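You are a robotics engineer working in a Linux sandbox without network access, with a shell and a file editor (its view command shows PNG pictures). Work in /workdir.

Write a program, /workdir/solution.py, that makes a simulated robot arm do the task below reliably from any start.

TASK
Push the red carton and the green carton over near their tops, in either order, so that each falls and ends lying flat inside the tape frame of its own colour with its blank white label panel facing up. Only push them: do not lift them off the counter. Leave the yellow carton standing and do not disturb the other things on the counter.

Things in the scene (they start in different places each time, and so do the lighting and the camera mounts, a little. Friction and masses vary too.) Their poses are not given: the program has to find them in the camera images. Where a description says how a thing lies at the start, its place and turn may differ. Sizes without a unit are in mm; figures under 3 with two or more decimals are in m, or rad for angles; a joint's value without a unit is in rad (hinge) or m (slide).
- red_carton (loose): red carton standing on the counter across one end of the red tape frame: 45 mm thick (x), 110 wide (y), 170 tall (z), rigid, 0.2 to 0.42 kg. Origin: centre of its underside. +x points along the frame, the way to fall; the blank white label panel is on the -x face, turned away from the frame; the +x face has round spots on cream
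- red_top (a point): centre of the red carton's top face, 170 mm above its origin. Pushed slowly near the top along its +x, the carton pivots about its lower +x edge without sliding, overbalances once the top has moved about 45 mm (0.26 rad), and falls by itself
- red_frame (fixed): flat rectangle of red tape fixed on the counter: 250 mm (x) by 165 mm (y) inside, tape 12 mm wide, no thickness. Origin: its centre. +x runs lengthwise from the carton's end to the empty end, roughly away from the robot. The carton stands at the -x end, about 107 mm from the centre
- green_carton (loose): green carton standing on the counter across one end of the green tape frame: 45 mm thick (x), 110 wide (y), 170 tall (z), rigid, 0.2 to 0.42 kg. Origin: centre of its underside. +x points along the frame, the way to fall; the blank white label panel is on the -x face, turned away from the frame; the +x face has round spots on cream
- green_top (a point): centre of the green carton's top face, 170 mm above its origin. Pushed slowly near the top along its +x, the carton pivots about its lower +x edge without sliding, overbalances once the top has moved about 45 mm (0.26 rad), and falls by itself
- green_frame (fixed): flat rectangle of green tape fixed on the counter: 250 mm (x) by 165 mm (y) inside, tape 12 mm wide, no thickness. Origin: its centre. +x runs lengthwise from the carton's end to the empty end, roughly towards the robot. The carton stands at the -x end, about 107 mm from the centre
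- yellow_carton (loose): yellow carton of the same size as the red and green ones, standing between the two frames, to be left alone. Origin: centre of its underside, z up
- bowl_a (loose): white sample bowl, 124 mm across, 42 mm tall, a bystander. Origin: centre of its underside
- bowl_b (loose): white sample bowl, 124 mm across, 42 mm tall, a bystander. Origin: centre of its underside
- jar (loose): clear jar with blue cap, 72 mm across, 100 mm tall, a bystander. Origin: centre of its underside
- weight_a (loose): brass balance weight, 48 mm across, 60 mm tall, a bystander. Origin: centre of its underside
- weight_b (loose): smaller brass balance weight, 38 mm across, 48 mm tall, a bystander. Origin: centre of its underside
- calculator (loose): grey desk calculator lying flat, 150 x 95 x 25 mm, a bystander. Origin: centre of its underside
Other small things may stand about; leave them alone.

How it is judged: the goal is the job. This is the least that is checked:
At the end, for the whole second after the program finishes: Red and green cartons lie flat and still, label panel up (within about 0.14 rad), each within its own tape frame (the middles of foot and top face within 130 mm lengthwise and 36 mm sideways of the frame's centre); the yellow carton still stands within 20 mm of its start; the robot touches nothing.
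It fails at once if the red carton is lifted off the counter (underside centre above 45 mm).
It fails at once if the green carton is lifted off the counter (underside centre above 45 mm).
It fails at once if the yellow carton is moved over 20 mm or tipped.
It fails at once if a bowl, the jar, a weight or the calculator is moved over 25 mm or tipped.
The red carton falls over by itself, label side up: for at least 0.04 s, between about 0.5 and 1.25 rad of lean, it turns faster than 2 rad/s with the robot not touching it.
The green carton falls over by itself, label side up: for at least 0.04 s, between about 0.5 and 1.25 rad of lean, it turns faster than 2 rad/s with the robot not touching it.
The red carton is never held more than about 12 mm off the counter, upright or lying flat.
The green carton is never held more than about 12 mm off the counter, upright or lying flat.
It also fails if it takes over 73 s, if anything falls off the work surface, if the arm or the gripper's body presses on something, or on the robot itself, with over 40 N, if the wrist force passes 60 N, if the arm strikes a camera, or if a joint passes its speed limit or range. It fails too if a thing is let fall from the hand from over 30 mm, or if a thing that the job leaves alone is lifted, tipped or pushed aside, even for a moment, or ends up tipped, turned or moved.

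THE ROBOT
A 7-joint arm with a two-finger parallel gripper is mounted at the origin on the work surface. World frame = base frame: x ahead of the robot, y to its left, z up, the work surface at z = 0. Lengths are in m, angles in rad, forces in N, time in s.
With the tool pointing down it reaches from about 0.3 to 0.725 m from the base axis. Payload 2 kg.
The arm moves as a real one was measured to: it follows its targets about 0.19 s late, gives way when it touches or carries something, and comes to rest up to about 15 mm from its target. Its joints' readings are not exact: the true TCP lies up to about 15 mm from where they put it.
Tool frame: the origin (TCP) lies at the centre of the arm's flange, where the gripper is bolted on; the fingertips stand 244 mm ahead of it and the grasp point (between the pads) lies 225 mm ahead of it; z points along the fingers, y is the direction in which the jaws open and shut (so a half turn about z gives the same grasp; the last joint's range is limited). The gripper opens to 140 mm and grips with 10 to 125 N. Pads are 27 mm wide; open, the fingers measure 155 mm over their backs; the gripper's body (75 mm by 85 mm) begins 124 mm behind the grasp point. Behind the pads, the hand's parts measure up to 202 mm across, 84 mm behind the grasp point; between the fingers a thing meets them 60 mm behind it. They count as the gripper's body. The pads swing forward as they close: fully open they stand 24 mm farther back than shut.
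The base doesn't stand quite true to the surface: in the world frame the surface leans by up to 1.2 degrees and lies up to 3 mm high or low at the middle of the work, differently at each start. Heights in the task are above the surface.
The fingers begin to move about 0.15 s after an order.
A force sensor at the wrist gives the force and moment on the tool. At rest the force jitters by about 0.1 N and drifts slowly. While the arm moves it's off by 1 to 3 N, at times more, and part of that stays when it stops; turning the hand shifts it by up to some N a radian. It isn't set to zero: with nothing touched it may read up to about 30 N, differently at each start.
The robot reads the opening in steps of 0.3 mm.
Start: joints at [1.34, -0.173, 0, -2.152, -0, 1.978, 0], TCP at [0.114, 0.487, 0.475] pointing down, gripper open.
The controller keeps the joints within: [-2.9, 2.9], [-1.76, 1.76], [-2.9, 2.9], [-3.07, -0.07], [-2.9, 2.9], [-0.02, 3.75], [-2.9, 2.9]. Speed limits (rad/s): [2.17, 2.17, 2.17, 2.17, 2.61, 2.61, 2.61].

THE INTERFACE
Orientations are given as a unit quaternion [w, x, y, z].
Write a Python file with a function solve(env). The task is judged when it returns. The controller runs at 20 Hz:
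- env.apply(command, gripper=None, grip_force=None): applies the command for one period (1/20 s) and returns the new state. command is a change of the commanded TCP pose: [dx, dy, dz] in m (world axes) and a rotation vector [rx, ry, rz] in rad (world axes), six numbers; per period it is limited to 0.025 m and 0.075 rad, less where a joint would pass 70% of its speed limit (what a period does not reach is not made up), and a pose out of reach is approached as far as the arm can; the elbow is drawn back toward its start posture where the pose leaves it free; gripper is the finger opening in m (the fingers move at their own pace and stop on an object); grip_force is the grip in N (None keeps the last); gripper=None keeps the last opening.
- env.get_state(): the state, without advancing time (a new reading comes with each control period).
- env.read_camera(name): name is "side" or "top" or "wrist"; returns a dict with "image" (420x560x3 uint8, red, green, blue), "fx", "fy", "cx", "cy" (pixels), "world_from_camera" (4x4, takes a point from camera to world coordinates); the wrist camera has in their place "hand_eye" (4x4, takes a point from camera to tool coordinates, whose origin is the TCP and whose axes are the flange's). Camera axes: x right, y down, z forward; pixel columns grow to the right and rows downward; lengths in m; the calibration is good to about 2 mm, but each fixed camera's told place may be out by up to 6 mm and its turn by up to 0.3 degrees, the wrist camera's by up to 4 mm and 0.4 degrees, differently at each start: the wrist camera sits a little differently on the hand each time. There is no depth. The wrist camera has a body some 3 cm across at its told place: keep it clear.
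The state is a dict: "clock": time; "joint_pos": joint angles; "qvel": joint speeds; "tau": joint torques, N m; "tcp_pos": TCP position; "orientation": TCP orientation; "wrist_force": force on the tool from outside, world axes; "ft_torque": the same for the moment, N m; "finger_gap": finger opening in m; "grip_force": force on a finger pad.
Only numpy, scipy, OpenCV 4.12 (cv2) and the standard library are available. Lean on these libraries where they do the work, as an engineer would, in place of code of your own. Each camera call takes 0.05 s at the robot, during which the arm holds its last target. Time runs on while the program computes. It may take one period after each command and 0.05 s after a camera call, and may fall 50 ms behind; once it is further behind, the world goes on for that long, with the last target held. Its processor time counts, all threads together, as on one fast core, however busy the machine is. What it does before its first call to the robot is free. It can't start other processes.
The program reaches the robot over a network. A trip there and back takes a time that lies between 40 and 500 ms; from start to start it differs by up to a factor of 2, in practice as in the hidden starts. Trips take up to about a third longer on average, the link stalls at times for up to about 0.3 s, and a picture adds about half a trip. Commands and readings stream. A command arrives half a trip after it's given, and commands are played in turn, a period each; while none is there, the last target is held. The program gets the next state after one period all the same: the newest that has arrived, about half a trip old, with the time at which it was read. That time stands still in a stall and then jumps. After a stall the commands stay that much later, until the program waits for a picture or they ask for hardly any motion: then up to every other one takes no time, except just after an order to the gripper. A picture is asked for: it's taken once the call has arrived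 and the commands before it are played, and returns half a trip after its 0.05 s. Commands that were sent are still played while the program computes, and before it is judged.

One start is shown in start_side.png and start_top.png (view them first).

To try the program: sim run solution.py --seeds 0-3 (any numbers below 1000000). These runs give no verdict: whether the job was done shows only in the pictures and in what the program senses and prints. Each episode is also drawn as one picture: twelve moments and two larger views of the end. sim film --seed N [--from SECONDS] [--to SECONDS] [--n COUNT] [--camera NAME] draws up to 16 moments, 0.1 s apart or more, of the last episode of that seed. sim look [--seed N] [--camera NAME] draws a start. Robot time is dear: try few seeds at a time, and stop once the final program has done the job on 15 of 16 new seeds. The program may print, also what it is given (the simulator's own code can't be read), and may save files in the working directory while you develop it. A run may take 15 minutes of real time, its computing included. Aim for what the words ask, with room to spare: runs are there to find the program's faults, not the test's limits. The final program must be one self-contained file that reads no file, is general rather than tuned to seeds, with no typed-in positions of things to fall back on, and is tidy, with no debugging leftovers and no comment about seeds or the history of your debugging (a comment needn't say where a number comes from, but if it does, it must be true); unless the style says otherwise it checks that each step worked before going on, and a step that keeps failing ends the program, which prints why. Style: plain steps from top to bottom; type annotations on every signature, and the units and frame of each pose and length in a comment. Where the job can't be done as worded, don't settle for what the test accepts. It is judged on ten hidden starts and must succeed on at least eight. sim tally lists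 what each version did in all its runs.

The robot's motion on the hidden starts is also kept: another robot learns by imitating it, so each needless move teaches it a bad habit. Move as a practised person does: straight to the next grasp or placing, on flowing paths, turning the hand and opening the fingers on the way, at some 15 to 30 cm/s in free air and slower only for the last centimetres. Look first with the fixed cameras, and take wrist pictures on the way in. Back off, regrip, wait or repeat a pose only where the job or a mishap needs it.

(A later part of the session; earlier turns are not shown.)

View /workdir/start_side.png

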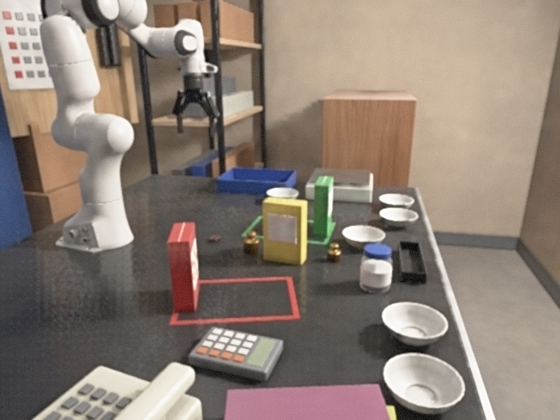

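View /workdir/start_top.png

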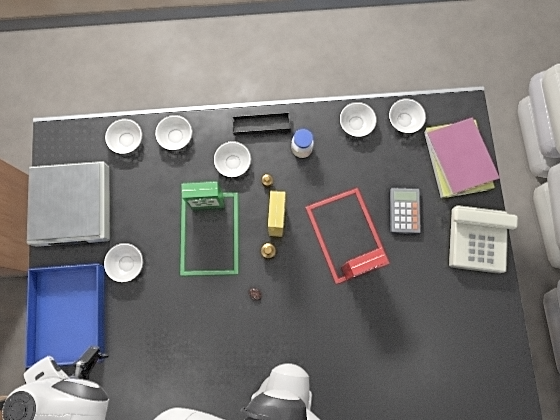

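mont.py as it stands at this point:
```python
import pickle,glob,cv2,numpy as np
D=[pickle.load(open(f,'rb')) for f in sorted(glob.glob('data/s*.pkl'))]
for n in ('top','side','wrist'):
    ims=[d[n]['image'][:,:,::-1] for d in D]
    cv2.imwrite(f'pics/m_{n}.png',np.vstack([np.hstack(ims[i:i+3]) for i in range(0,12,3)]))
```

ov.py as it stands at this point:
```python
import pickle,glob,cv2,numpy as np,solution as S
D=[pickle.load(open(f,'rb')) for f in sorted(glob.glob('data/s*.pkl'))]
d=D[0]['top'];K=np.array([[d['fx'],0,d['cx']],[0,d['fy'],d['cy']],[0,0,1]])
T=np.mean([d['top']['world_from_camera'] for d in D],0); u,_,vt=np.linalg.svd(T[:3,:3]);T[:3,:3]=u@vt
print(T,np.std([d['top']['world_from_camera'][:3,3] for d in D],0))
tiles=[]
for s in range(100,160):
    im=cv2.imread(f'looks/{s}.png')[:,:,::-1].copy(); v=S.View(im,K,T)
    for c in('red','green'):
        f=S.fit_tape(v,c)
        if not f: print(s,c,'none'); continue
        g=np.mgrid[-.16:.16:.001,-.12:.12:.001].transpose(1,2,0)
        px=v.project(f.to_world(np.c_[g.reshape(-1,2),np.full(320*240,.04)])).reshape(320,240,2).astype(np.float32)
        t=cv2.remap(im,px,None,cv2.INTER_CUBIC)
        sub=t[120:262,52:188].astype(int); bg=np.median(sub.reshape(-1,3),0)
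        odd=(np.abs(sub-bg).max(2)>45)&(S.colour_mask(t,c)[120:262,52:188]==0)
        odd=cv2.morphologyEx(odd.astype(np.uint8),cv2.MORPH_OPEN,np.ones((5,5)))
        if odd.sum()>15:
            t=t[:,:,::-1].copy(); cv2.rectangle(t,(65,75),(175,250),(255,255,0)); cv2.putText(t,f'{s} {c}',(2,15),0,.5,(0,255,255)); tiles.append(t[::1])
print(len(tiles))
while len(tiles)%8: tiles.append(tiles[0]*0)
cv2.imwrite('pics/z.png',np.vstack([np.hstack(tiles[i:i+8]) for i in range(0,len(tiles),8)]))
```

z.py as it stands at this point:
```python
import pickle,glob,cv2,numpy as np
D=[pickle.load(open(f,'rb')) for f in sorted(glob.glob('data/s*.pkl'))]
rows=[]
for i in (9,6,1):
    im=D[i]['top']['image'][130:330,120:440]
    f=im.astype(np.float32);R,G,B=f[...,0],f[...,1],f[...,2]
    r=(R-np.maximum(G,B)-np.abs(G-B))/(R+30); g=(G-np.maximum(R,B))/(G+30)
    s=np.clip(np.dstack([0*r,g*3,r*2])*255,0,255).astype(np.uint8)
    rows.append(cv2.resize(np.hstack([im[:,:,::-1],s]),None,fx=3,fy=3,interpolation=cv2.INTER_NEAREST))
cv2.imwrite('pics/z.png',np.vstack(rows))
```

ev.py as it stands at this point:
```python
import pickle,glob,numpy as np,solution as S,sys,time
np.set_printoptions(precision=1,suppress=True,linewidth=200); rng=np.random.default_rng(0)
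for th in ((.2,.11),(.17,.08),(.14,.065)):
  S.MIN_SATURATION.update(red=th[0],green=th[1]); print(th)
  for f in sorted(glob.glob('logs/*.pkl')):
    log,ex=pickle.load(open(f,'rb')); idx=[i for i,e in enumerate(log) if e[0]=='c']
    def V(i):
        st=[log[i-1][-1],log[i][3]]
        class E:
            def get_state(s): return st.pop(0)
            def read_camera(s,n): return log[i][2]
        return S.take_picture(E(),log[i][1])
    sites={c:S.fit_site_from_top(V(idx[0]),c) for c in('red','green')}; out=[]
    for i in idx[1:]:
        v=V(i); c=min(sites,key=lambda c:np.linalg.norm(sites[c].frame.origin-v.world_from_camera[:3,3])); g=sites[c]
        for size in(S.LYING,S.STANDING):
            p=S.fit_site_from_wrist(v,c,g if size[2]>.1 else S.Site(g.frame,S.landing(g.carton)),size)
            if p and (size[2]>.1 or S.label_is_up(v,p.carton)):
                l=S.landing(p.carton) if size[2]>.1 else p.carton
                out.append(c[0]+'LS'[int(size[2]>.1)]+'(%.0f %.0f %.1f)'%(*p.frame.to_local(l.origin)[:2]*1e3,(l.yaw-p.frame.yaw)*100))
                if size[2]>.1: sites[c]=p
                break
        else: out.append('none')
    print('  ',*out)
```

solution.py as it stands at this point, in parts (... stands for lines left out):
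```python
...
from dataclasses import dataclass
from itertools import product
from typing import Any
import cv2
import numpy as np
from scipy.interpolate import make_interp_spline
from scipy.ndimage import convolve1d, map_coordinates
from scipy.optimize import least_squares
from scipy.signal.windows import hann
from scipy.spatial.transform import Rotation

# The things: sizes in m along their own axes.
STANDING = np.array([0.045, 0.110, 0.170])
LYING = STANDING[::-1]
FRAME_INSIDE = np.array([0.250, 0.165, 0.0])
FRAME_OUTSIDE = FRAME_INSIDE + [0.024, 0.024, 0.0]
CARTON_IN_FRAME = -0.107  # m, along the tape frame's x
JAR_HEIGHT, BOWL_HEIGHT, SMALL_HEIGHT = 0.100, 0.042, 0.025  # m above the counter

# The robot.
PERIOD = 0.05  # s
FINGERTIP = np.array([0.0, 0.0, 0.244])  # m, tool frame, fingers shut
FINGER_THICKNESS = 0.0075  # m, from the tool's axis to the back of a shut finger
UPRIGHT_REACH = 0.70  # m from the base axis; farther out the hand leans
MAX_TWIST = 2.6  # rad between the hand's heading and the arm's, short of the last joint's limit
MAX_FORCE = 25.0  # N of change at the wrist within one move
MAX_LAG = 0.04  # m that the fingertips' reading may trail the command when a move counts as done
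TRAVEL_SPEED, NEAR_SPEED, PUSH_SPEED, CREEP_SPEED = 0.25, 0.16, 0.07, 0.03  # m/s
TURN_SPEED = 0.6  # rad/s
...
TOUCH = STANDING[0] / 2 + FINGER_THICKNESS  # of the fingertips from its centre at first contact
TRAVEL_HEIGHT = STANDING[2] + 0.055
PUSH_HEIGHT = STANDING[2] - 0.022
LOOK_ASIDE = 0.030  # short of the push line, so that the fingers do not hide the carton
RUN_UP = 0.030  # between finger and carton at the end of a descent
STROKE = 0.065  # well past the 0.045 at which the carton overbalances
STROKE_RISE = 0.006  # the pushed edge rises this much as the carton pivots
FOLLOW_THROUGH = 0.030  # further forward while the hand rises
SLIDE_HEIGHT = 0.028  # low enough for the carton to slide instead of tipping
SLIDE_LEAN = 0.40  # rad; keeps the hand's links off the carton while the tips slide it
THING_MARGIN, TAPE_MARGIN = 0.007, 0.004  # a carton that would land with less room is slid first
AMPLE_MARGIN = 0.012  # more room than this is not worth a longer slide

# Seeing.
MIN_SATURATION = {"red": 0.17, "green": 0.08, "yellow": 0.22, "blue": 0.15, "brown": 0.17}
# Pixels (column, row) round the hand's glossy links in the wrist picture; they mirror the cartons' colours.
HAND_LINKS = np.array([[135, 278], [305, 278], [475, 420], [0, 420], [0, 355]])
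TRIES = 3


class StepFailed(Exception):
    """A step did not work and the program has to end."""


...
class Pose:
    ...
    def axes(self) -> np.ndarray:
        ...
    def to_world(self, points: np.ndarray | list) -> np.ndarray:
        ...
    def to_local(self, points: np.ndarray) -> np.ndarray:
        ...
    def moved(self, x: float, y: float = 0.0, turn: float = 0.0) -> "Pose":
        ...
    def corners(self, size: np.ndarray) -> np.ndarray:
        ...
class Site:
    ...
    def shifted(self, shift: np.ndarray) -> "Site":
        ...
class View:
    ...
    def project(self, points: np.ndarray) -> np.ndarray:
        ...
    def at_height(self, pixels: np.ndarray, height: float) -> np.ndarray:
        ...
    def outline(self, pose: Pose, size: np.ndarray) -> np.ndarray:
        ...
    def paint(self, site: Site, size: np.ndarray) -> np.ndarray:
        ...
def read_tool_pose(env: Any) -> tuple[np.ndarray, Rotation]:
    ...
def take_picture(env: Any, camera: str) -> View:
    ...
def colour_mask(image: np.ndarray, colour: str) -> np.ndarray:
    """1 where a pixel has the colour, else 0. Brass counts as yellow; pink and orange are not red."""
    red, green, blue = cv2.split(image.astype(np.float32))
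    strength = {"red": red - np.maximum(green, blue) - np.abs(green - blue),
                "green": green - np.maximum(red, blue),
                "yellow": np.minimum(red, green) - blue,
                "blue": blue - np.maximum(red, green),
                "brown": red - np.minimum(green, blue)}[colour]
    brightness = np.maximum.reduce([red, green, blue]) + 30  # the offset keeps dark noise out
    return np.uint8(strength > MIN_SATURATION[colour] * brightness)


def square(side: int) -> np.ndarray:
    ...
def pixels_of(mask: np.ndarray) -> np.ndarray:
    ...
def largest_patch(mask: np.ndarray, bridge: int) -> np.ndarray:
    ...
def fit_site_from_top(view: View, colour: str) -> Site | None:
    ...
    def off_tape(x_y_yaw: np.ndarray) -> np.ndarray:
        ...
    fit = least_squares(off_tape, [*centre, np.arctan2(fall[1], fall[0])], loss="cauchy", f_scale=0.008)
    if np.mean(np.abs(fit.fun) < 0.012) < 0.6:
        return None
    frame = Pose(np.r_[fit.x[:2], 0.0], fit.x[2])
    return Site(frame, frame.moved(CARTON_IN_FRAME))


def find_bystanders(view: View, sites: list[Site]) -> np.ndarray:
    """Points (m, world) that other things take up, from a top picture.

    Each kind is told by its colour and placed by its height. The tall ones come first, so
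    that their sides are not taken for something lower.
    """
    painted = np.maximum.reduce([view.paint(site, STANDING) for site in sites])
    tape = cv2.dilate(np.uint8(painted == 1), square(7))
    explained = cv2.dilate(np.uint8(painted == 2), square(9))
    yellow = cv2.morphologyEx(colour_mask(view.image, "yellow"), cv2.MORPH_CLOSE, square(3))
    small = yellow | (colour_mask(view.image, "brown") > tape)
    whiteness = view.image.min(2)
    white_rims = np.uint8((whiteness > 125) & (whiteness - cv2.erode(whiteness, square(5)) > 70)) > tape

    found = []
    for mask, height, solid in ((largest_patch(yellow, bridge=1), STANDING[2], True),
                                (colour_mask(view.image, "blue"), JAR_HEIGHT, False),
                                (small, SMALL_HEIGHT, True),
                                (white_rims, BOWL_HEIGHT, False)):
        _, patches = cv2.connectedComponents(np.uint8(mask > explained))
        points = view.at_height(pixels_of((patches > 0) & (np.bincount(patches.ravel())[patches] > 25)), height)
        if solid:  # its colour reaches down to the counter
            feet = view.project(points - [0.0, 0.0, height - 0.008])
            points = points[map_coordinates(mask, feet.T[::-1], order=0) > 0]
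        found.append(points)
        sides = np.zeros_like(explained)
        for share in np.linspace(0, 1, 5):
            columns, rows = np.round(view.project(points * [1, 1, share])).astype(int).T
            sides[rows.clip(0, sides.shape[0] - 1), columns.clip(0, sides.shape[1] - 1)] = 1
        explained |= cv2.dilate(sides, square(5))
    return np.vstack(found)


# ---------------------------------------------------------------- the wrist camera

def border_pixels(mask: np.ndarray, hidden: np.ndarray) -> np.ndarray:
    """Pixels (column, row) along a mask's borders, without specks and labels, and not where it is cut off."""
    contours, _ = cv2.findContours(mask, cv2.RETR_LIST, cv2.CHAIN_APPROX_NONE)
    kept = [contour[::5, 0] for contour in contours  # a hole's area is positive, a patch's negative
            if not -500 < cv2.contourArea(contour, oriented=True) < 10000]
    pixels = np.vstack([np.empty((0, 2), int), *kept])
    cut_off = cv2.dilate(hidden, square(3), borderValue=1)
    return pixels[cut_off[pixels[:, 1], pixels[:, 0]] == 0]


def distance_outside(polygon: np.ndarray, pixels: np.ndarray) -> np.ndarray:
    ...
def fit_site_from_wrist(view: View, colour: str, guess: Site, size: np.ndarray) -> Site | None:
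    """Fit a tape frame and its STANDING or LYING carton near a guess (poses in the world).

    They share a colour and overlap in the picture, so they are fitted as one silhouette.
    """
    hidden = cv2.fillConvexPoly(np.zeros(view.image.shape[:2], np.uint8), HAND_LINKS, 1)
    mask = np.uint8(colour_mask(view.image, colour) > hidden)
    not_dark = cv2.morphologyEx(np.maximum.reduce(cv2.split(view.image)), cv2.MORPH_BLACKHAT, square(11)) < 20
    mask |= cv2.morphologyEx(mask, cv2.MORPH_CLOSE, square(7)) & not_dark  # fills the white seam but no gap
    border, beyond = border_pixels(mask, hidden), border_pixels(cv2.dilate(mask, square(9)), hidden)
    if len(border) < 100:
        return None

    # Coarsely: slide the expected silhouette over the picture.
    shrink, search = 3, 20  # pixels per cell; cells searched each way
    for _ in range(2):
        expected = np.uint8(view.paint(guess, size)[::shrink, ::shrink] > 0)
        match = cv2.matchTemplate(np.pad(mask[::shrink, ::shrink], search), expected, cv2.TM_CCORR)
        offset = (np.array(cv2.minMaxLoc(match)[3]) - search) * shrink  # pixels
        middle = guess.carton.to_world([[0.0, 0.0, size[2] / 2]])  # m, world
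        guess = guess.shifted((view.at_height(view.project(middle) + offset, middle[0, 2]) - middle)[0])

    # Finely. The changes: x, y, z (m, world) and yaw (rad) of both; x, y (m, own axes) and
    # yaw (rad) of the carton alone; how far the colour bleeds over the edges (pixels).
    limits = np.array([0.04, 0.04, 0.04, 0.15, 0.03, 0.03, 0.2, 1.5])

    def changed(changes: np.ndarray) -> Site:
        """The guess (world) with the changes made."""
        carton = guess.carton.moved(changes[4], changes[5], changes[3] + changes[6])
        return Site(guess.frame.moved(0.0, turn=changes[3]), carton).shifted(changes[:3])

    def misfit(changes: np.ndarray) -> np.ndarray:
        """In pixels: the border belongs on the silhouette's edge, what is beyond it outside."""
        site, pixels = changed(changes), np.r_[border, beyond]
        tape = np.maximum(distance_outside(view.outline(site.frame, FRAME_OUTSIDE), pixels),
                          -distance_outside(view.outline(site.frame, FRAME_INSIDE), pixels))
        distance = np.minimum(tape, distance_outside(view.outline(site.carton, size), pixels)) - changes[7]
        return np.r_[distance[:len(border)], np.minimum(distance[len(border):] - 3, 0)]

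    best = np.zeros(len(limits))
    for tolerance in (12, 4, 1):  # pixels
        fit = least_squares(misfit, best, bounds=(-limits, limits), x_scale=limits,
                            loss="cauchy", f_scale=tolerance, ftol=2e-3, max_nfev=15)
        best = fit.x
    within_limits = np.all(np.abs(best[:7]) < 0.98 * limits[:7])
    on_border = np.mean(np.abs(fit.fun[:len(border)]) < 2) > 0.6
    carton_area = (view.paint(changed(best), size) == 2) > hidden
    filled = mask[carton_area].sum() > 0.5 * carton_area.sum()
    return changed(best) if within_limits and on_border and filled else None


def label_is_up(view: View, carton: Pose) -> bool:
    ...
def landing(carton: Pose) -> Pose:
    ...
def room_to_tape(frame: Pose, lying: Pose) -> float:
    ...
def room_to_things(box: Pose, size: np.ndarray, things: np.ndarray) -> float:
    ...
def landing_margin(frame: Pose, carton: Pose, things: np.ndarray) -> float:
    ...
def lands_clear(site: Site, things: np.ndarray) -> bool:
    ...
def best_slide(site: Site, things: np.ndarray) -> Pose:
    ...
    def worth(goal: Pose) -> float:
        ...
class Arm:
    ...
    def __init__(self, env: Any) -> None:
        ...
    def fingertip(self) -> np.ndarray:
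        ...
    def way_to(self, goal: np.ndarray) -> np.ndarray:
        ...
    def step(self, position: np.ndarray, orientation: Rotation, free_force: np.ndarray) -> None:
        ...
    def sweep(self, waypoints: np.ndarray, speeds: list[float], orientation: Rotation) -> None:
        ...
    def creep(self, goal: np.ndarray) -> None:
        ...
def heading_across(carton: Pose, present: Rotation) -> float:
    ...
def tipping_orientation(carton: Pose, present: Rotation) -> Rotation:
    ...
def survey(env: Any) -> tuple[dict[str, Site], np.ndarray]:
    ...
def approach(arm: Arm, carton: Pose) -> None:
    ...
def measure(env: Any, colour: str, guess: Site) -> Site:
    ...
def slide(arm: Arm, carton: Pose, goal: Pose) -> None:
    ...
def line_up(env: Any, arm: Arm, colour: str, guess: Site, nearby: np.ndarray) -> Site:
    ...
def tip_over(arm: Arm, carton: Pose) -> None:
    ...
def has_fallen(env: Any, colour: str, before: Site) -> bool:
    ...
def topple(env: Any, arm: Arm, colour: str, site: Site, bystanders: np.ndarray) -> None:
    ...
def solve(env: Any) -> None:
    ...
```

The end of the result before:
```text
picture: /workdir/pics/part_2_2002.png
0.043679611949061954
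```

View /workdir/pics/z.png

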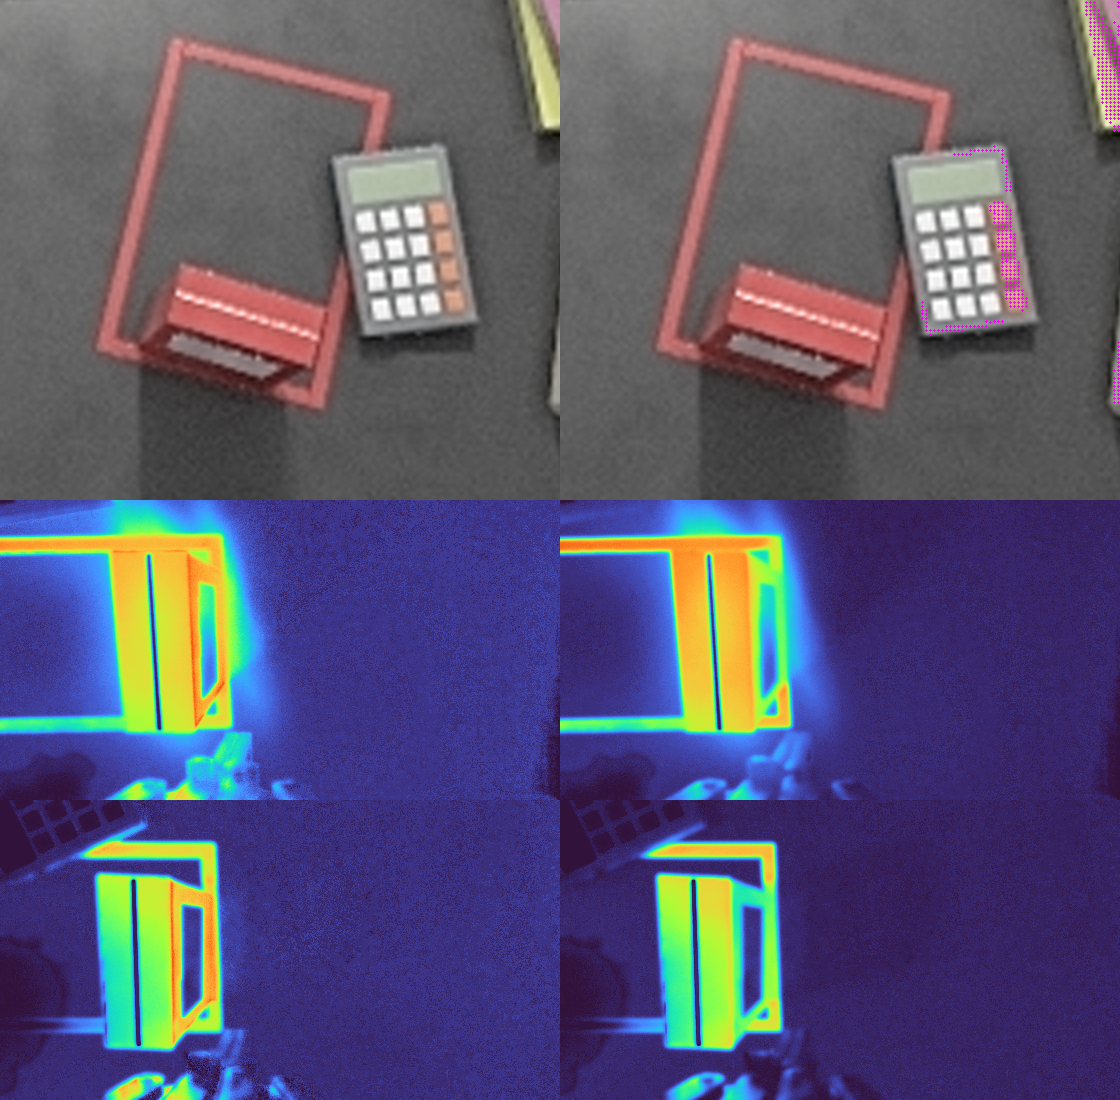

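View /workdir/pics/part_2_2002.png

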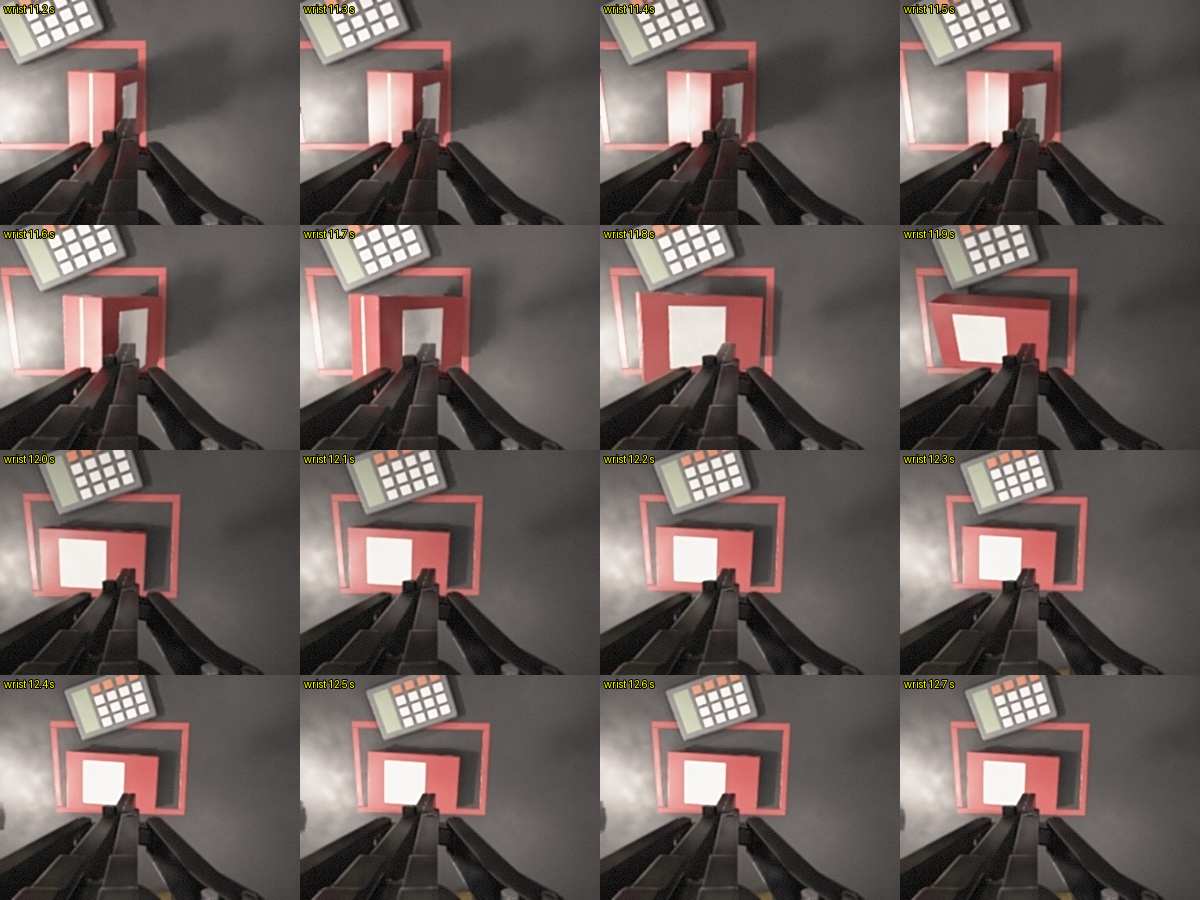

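```bash
cd /workdir; python3 - <<'E'
s=open('solution.py').read()
def R(a,b):
    global s
    assert s.count(a)==1,a
    s=s.replace(a,b)
R('''# Pixels (column, row) round the hand's glossy links in the wrist picture; they mirror the cartons' colours.
HAND_LINKS = np.array([[135, 278], [305, 278], [475, 420], [0, 420], [0, 355]])
''','''# Pixels (column, row) round the shut hand in the wrist picture; it mirrors the cartons' colours.
HAND = np.array([[0, 420], [0, 355], [135, 278], [178, 272], [182, 250], [216, 228], [262, 228], [265, 274],
                 [305, 278], [475, 420]])
''')
R("cv2.fillConvexPoly(np.zeros(view.image.shape[:2], np.uint8), HAND_LINKS, 1)","cv2.fillPoly(np.zeros(view.image.shape[:2], np.uint8), [HAND], 1)")
R('''def border_pixels(mask: np.ndarray, hidden: np.ndarray) -> np.ndarray:
    """Pixels (column, row) along a mask's borders, without specks and labels, and not where it is cut off."""
''','''def border_pixels(mask: np.ndarray, usable: np.ndarray) -> np.ndarray:
    """The usable pixels (column, row) along a mask's borders, leaving out specks and labels."""
''')
R('''    cut_off = cv2.dilate(hidden, square(3), borderValue=1)
    return pixels[cut_off[pixels[:, 1], pixels[:, 0]] == 0]
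''','''    return pixels[usable[pixels[:, 1], pixels[:, 0]]]
''')
R('''    border, beyond = border_pixels(mask, hidden), border_pixels(cv2.dilate(mask, square(9)), hidden)
''','''    contrast = np.maximum.reduce(cv2.split(cv2.morphologyEx(view.image, cv2.MORPH_GRADIENT, square(5))))
    sharp = np.uint8(contrast > 30)  # glow and glare leave soft borders
    cut_off = cv2.dilate(hidden, square(3), borderValue=1)
    border = border_pixels(mask, sharp > cut_off)
    beyond = border_pixels(cv2.dilate(mask, square(9)), cv2.dilate(sharp, square(9)) > cut_off)
''')
R('''JAR_HEIGHT, BOWL''','''CALCULATOR = np.array([0.150, 0.095, 0.025])  # x towards its display, y towards its white keys
CALCULATOR_FROM_ORANGE_KEYS = (0.019, 0.032)  # m, its centre from theirs, along its own x and y
JAR_HEIGHT, BOWL''')
R('''                "blue": blue''','''                "orange": np.minimum(red - green - np.abs(green - blue), green - blue),
                "blue": blue''')
R('''"blue": 0.15,''','''"orange": 0.04, "blue": 0.15,''')
R('''def find_bystanders(''','''def find_calculator(view: View, sites: list[Site]) -> np.ndarray:
    """Points (m, world) under the calculator, if it lies near a site (world), from a top picture.

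    Its grey body hardly shows on the counter, so it is placed by its column of orange keys.
    """
    orange = cv2.morphologyEx(colour_mask(view.image, "orange"), cv2.MORPH_OPEN, square(3))
    nearby = np.zeros_like(orange)
    for site in sites:
        cv2.fillConvexPoly(nearby, np.int32(view.outline(site.frame, FRAME_OUTSIDE + [0.2, 0.3, 0.0])), 1)
    keys = view.at_height(pixels_of(largest_patch(orange & nearby, bridge=7)), CALCULATOR[2])  # m, world
    if len(keys) < 40:
        return np.empty((0, 3))
    along_x, along_y = cv2.fitLine(keys[:, :2].astype(np.float32), cv2.DIST_L2, 0, 0.01, 0.01).ravel()[:2]
    column = Pose(keys.mean(0) * [1, 1, 0], np.arctan2(along_y, along_x))  # world
    body = np.mgrid[-0.5:0.5:31j, -0.5:0.5:20j, 1:2].reshape(3, -1).T * CALCULATOR  # m, its own axes
    either_way = [column.moved(0.0, turn=turn).moved(*CALCULATOR_FROM_ORANGE_KEYS).to_world(body) for turn in (0, np.pi)]
    whiteness = view.image.min(2)
    return max(either_way, key=lambda points: map_coordinates(whiteness, view.project(points).T[::-1], order=0).mean())


def find_bystanders(''')
R("    found = []\n","    found = [find_calculator(view, sites)]\n")
open('solution.py','w').write(s)
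E
cat > cal.py <<'E'
from solution import *
import solution as S,pickle,glob,c as C
D=[pickle.load(open(f,'rb')) for f in sorted(glob.glob('data/s*.pkl'))]
d=D[0]['top'];K=np.array([[d['fx'],0,d['cx']],[0,d['fy'],d['cy']],[0,0,1]])
T=np.mean([d['top']['world_from_camera'] for d in D],0); u,_,vt=np.linalg.svd(T[:3,:3]);T[:3,:3]=u@vt
V=[C.views(f)[0] for f in sorted(glob.glob('logs/*'))[-6:]]+[View(d['top']['image'],K,d['top']['world_from_camera']) for d in D[:12]]+[View(cv2.imread(f'looks/{s}.png')[:,:,::-1].copy(),K,T) for s in range(100,160)]
t=[]
for v in V:
    P=find_calculator(v,[fit_site_from_top(v,c) for c in('red','green')])
    im=v.image[:,:,::-1].copy(); im[colour_mask(v.image,'orange')>0]=(255,0,0)
    if len(P): cv2.polylines(im,[cv2.convexHull(np.int32(v.project(P)*16))],True,(0,255,255),1,cv2.LINE_AA,4)
    t.append(im[150:310,310:460])
cv2.imwrite('pics/z.png',np.vstack([np.hstack(t[i:i+13]) for i in range(0,78,13)]))
E
python3 cal.py
```

View /workdir/pics/z.png

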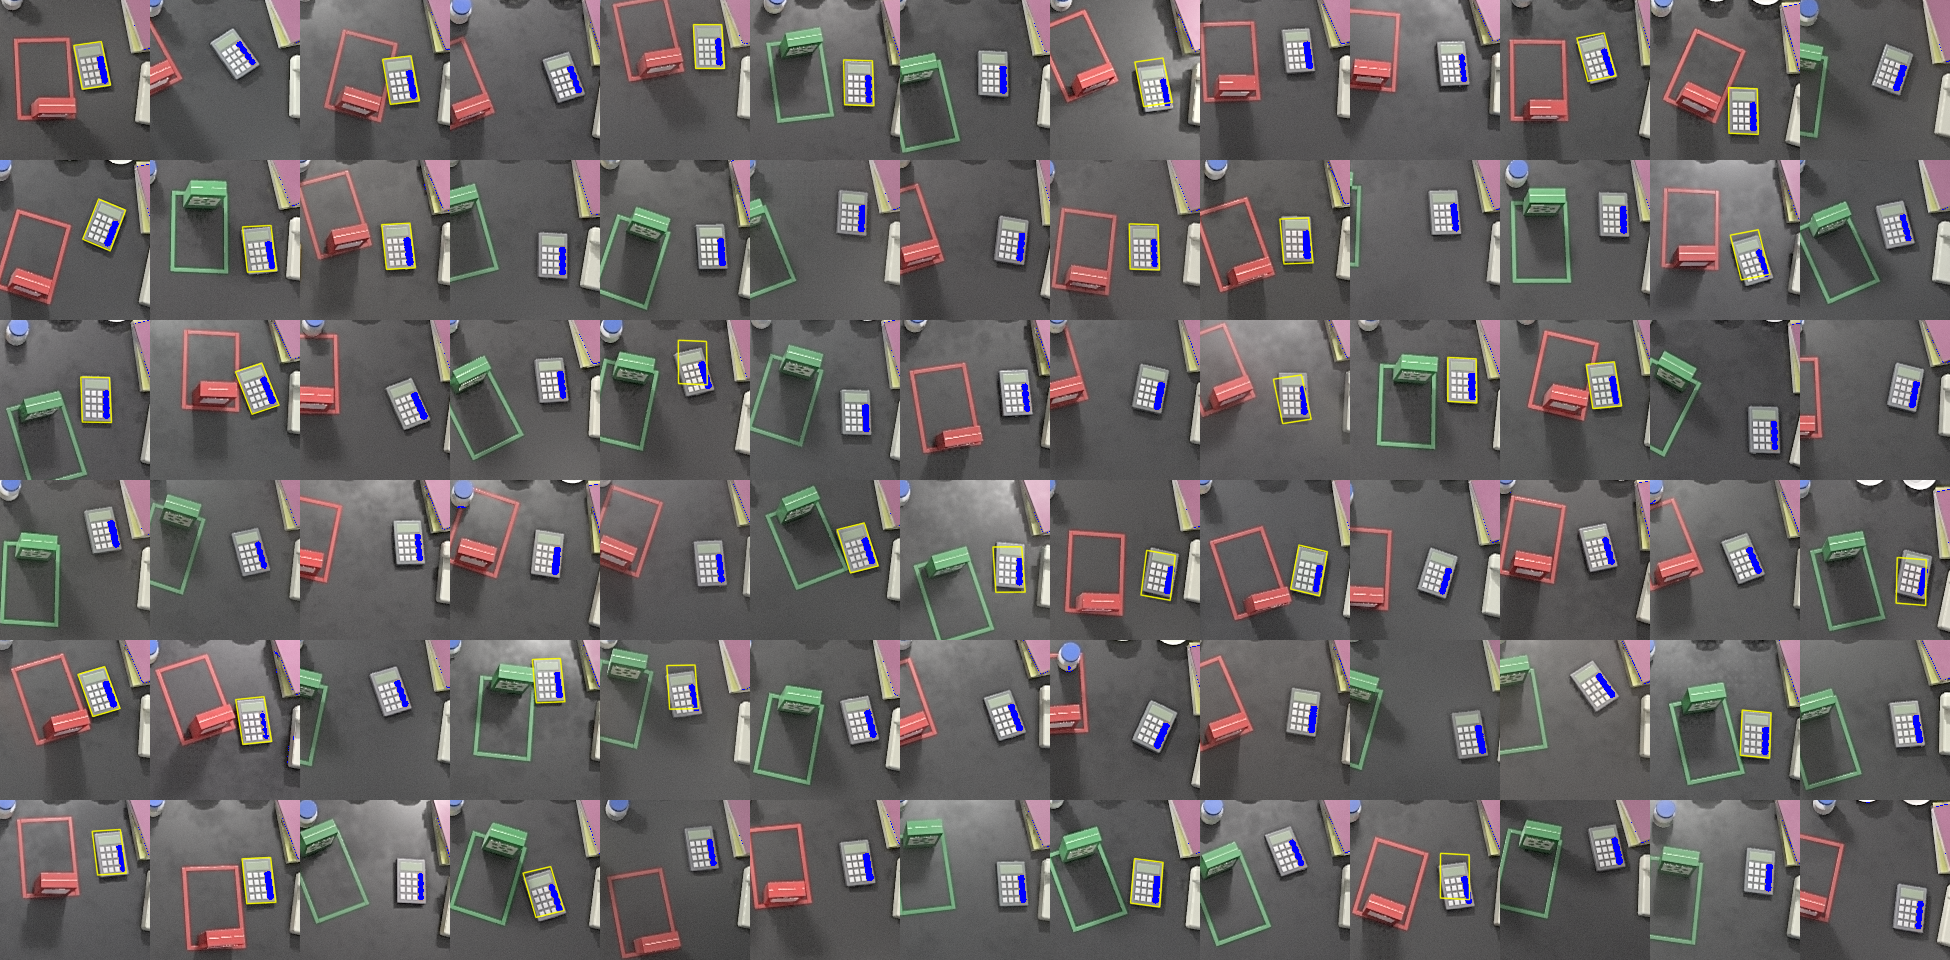

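```bash
cd /workdir; python3 - <<'E'
s=open('solution.py').read()
def R(a,b):
    global s
    assert s.count(a)==1,a
    s=s.replace(a,b)
R('''    body = np.mgrid''','''    if not 0.07 < np.ptp(column.to_local(keys)[:, 0]) < 0.12:  # m: the length of the whole column
        return np.empty((0, 3))
    body = np.mgrid''')
R('''    either_way = [column.moved(0.0, turn=turn).moved(*CALCULATOR_FROM_ORANGE_KEYS).to_world(body) for turn in (0, np.pi)]
''','''    either_way = [column.moved(0.0, turn=turn).moved(*CALCULATOR_FROM_KEYS).to_world(body) for turn in (0, np.pi)]
''')
R("CALCULATOR_FROM_ORANGE_KEYS = (0.019, 0.032)  # m, its centre from theirs, along its own x and y","CALCULATOR_FROM_KEYS = (0.019, 0.032)  # m, own axes: its centre from that of its column of orange keys")
open('solution.py','w').write(s)
E
cat >> cal.py <<'E'
print([ (np.round(P.mean(0)[1],2).item() if len(P:=find_calculator(v,[fit_site_from_top(v,c) for c in('red','green')])) else None) for v in V])
E
python3 cal.py
cat > ev3.py <<'E'
# standing fit vs. where the carton really landed, on every logged push without a slide just before
import glob,sys,types,numpy as np,c as C,cv2,time
src=open('solution.py').read()
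def mk(rep):
    s=src
    for a,b in rep: assert a in s,a; s=s.replace(a,b)
    m=types.ModuleType('m'); sys.modules['m']=m; exec(s,m.__dict__); return m
np.set_printoptions(precision=1,suppress=True,linewidth=200)
S=mk([]); cases=[]
for f in sorted(glob.glob('logs/*.pkl')+glob.glob('old/179921785*')):
    V=C.views(f); sites={c:S.fit_site_from_top(V[0],c) for c in('red','green')}
    col=[min(sites,key=lambda c:np.linalg.norm(sites[c].frame.origin-v.world_from_camera[:3,3])) for v in V]
    for c in sites:
        vs=[v for v,k in zip(V[1:],col[1:]) if k==c]
        if not vs: continue
        g=sites[c]; L=S.fit_site_from_wrist(vs[-1],c,S.Site(g.frame,S.landing(g.carton)),S.LYING) if len(vs)==2 else None
        cases.append((c,g,vs[0],L))
rel=lambda p,l:np.r_[p.frame.to_local(l.origin)[:2]*1e3,(l.yaw-p.frame.yaw)*100]
m0="mask = np.uint8(colour_mask(view.image, colour) > hidden)"
for name,rep in (('base',[]),('nosharp',[('contrast > 30','contrast > -1')]),('sharp45',[('contrast > 30','contrast > 45')]),('r.21',[('"red": 0.17','"red": 0.21')]),('r.14',[('"red": 0.17','"red": 0.14')])):
    M=mk(rep+[("    carton_area =","    global Q; Q=np.mean(np.abs(fit.fun[:len(border)]) < 2)\n    carton_area =")]); E=[];Z=[];Q=[];tiles=[];t=time.process_time()
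    for c,g,v,L in cases:
        p=M.fit_site_from_wrist(v,c,g,M.STANDING); Z.append(p.frame.origin[2]*1e3 if p else np.nan); Q.append(M.Q)
        if p and L: E.append((rel(L,L.carton)-rel(p,M.landing(p.carton)))*([1,1,1] if c=='red' else [1,-1,1]))
        if c=='red':
            im=v.image[:320,:340,::-1].copy()
            if p:
                for q,s in((p.frame,S.FRAME_OUTSIDE),(p.frame,S.FRAME_INSIDE),(p.carton,S.STANDING)): cv2.polylines(im,[(v.outline(q,s)*16).astype(np.int32)],True,(0,255,255),1,cv2.LINE_AA,4)
            tiles.append(im)
    if name=='base':
        tiles=tiles[-18:]; tiles+=[tiles[0]*0]*(-len(tiles)%6); cv2.imwrite('pics/z.png',np.vstack([np.hstack(tiles[i:i+6]) for i in range(0,len(tiles),6)]))
    print(name,'z',np.array(Z).round(),'\n  lowest Q',np.sort(Q)[:4]*100,'landing err median',np.median(E,0),'sd',np.std(E,0),len(E),'%.0fms'%((time.process_time()-t)/len(cases)*1e3))
E
OMP_NUM_THREADS=1 python3 ev3.py
```

View /workdir/pics/z.png

```text
[-0.45, None, -0.46, None, -0.5, -0.47, None, None, None, None, -0.43, -0.43, None, -0.46, -0.5, -0.46, None, None, None, None, -0.44, -0.45, None, None, None, None, -0.45, -0.49, None, None, None, None, None, None, None, -0.5, -0.48, None, None, None, None, None, None, None, -0.49, -0.49, -0.48, -0.49, None, None, None, None, -0.46, -0.47, None, -0.46, None, None, None, None, None, None, None, -0.48, None, -0.5, -0.49, None, -0.44, None, None, None, -0.45, None, None, None, None, -0.03]
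base z [  4.  11.   2.   3.   5.   5.   8.  -1.   9.   6.   0.  -9.   4.  -1.   5.   8.  12.  -2.  nan  -2.  -0.   1.  -1. -10.  -1.   2.   6.  -0.   8.   9.   4.   4.  11.] 
  lowest Q [45.9 86.7 86.7 87.1] landing err median [ 0.5 -2.3  0.3] sd [8.2 6.7 1.4] 19 35ms
nosharp z [  4.  10.   2.   3.   5.   5.   8.  -1.   9.   6.   0.  -9.   3.  -1.   4.   9.  15.  -2.   2.  -2.  -1.   1.  -1. -10.  -1.   2.   6.  -0.   8.   9.   4.   4.  11.] 
  lowest Q [66.5 67.9 83.2 84.5] landing err median [ 0.5 -2.6  0.3] sd [8.1 6.6 1.6] 20 31ms
sharp45 z [  4.  11.   2.   3.   5.   5.   8.  -1.   9.   6.   0.  -9.   4.  -1.   5.   8.   9.  -2. -38.  -2.   0.   1.  -1. -10.  -1.   2.   6.   0.   8.   9.   4.   4.  11.] 
  lowest Q [69.9 86.  88.9 89.3] landing err median [ 0.1 -2.7  0.3] sd [8.1 6.7 1.3] 20 33ms
r.21 z [  4.  11.   1.   3.   3.   3.   8.  -1.  10.   6.   2.  -9.   3.  -1.  nan  nan  16.  -2. -36.  -2.  nan   1.  -2. -10.  -3.   2.   6.  -0.   8.   9.   4.   4.  11.] 
  lowest Q [55.2 55.7 62.9 65.8] landing err median [ 0.1 -2.   0.4] sd [3.2 6.5 1.4] 18 34ms
r.14 z [  5.  11.   2.   3.   7.   7.   8.  -1.   9.   6.   1.  -9.   5.  -1.   5.  12.  10.  -2.   4.  -2.   1.   1.  -1. -10.   0.   2.   6.  -0.   8.   9.   4.   5.  11.] 
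  lowest Q [79.1 84.6 84.6 86.7] landing err median [ 0.5 -2.3  0.3] sd [8.1 6.6 1.4] 20 34ms
```

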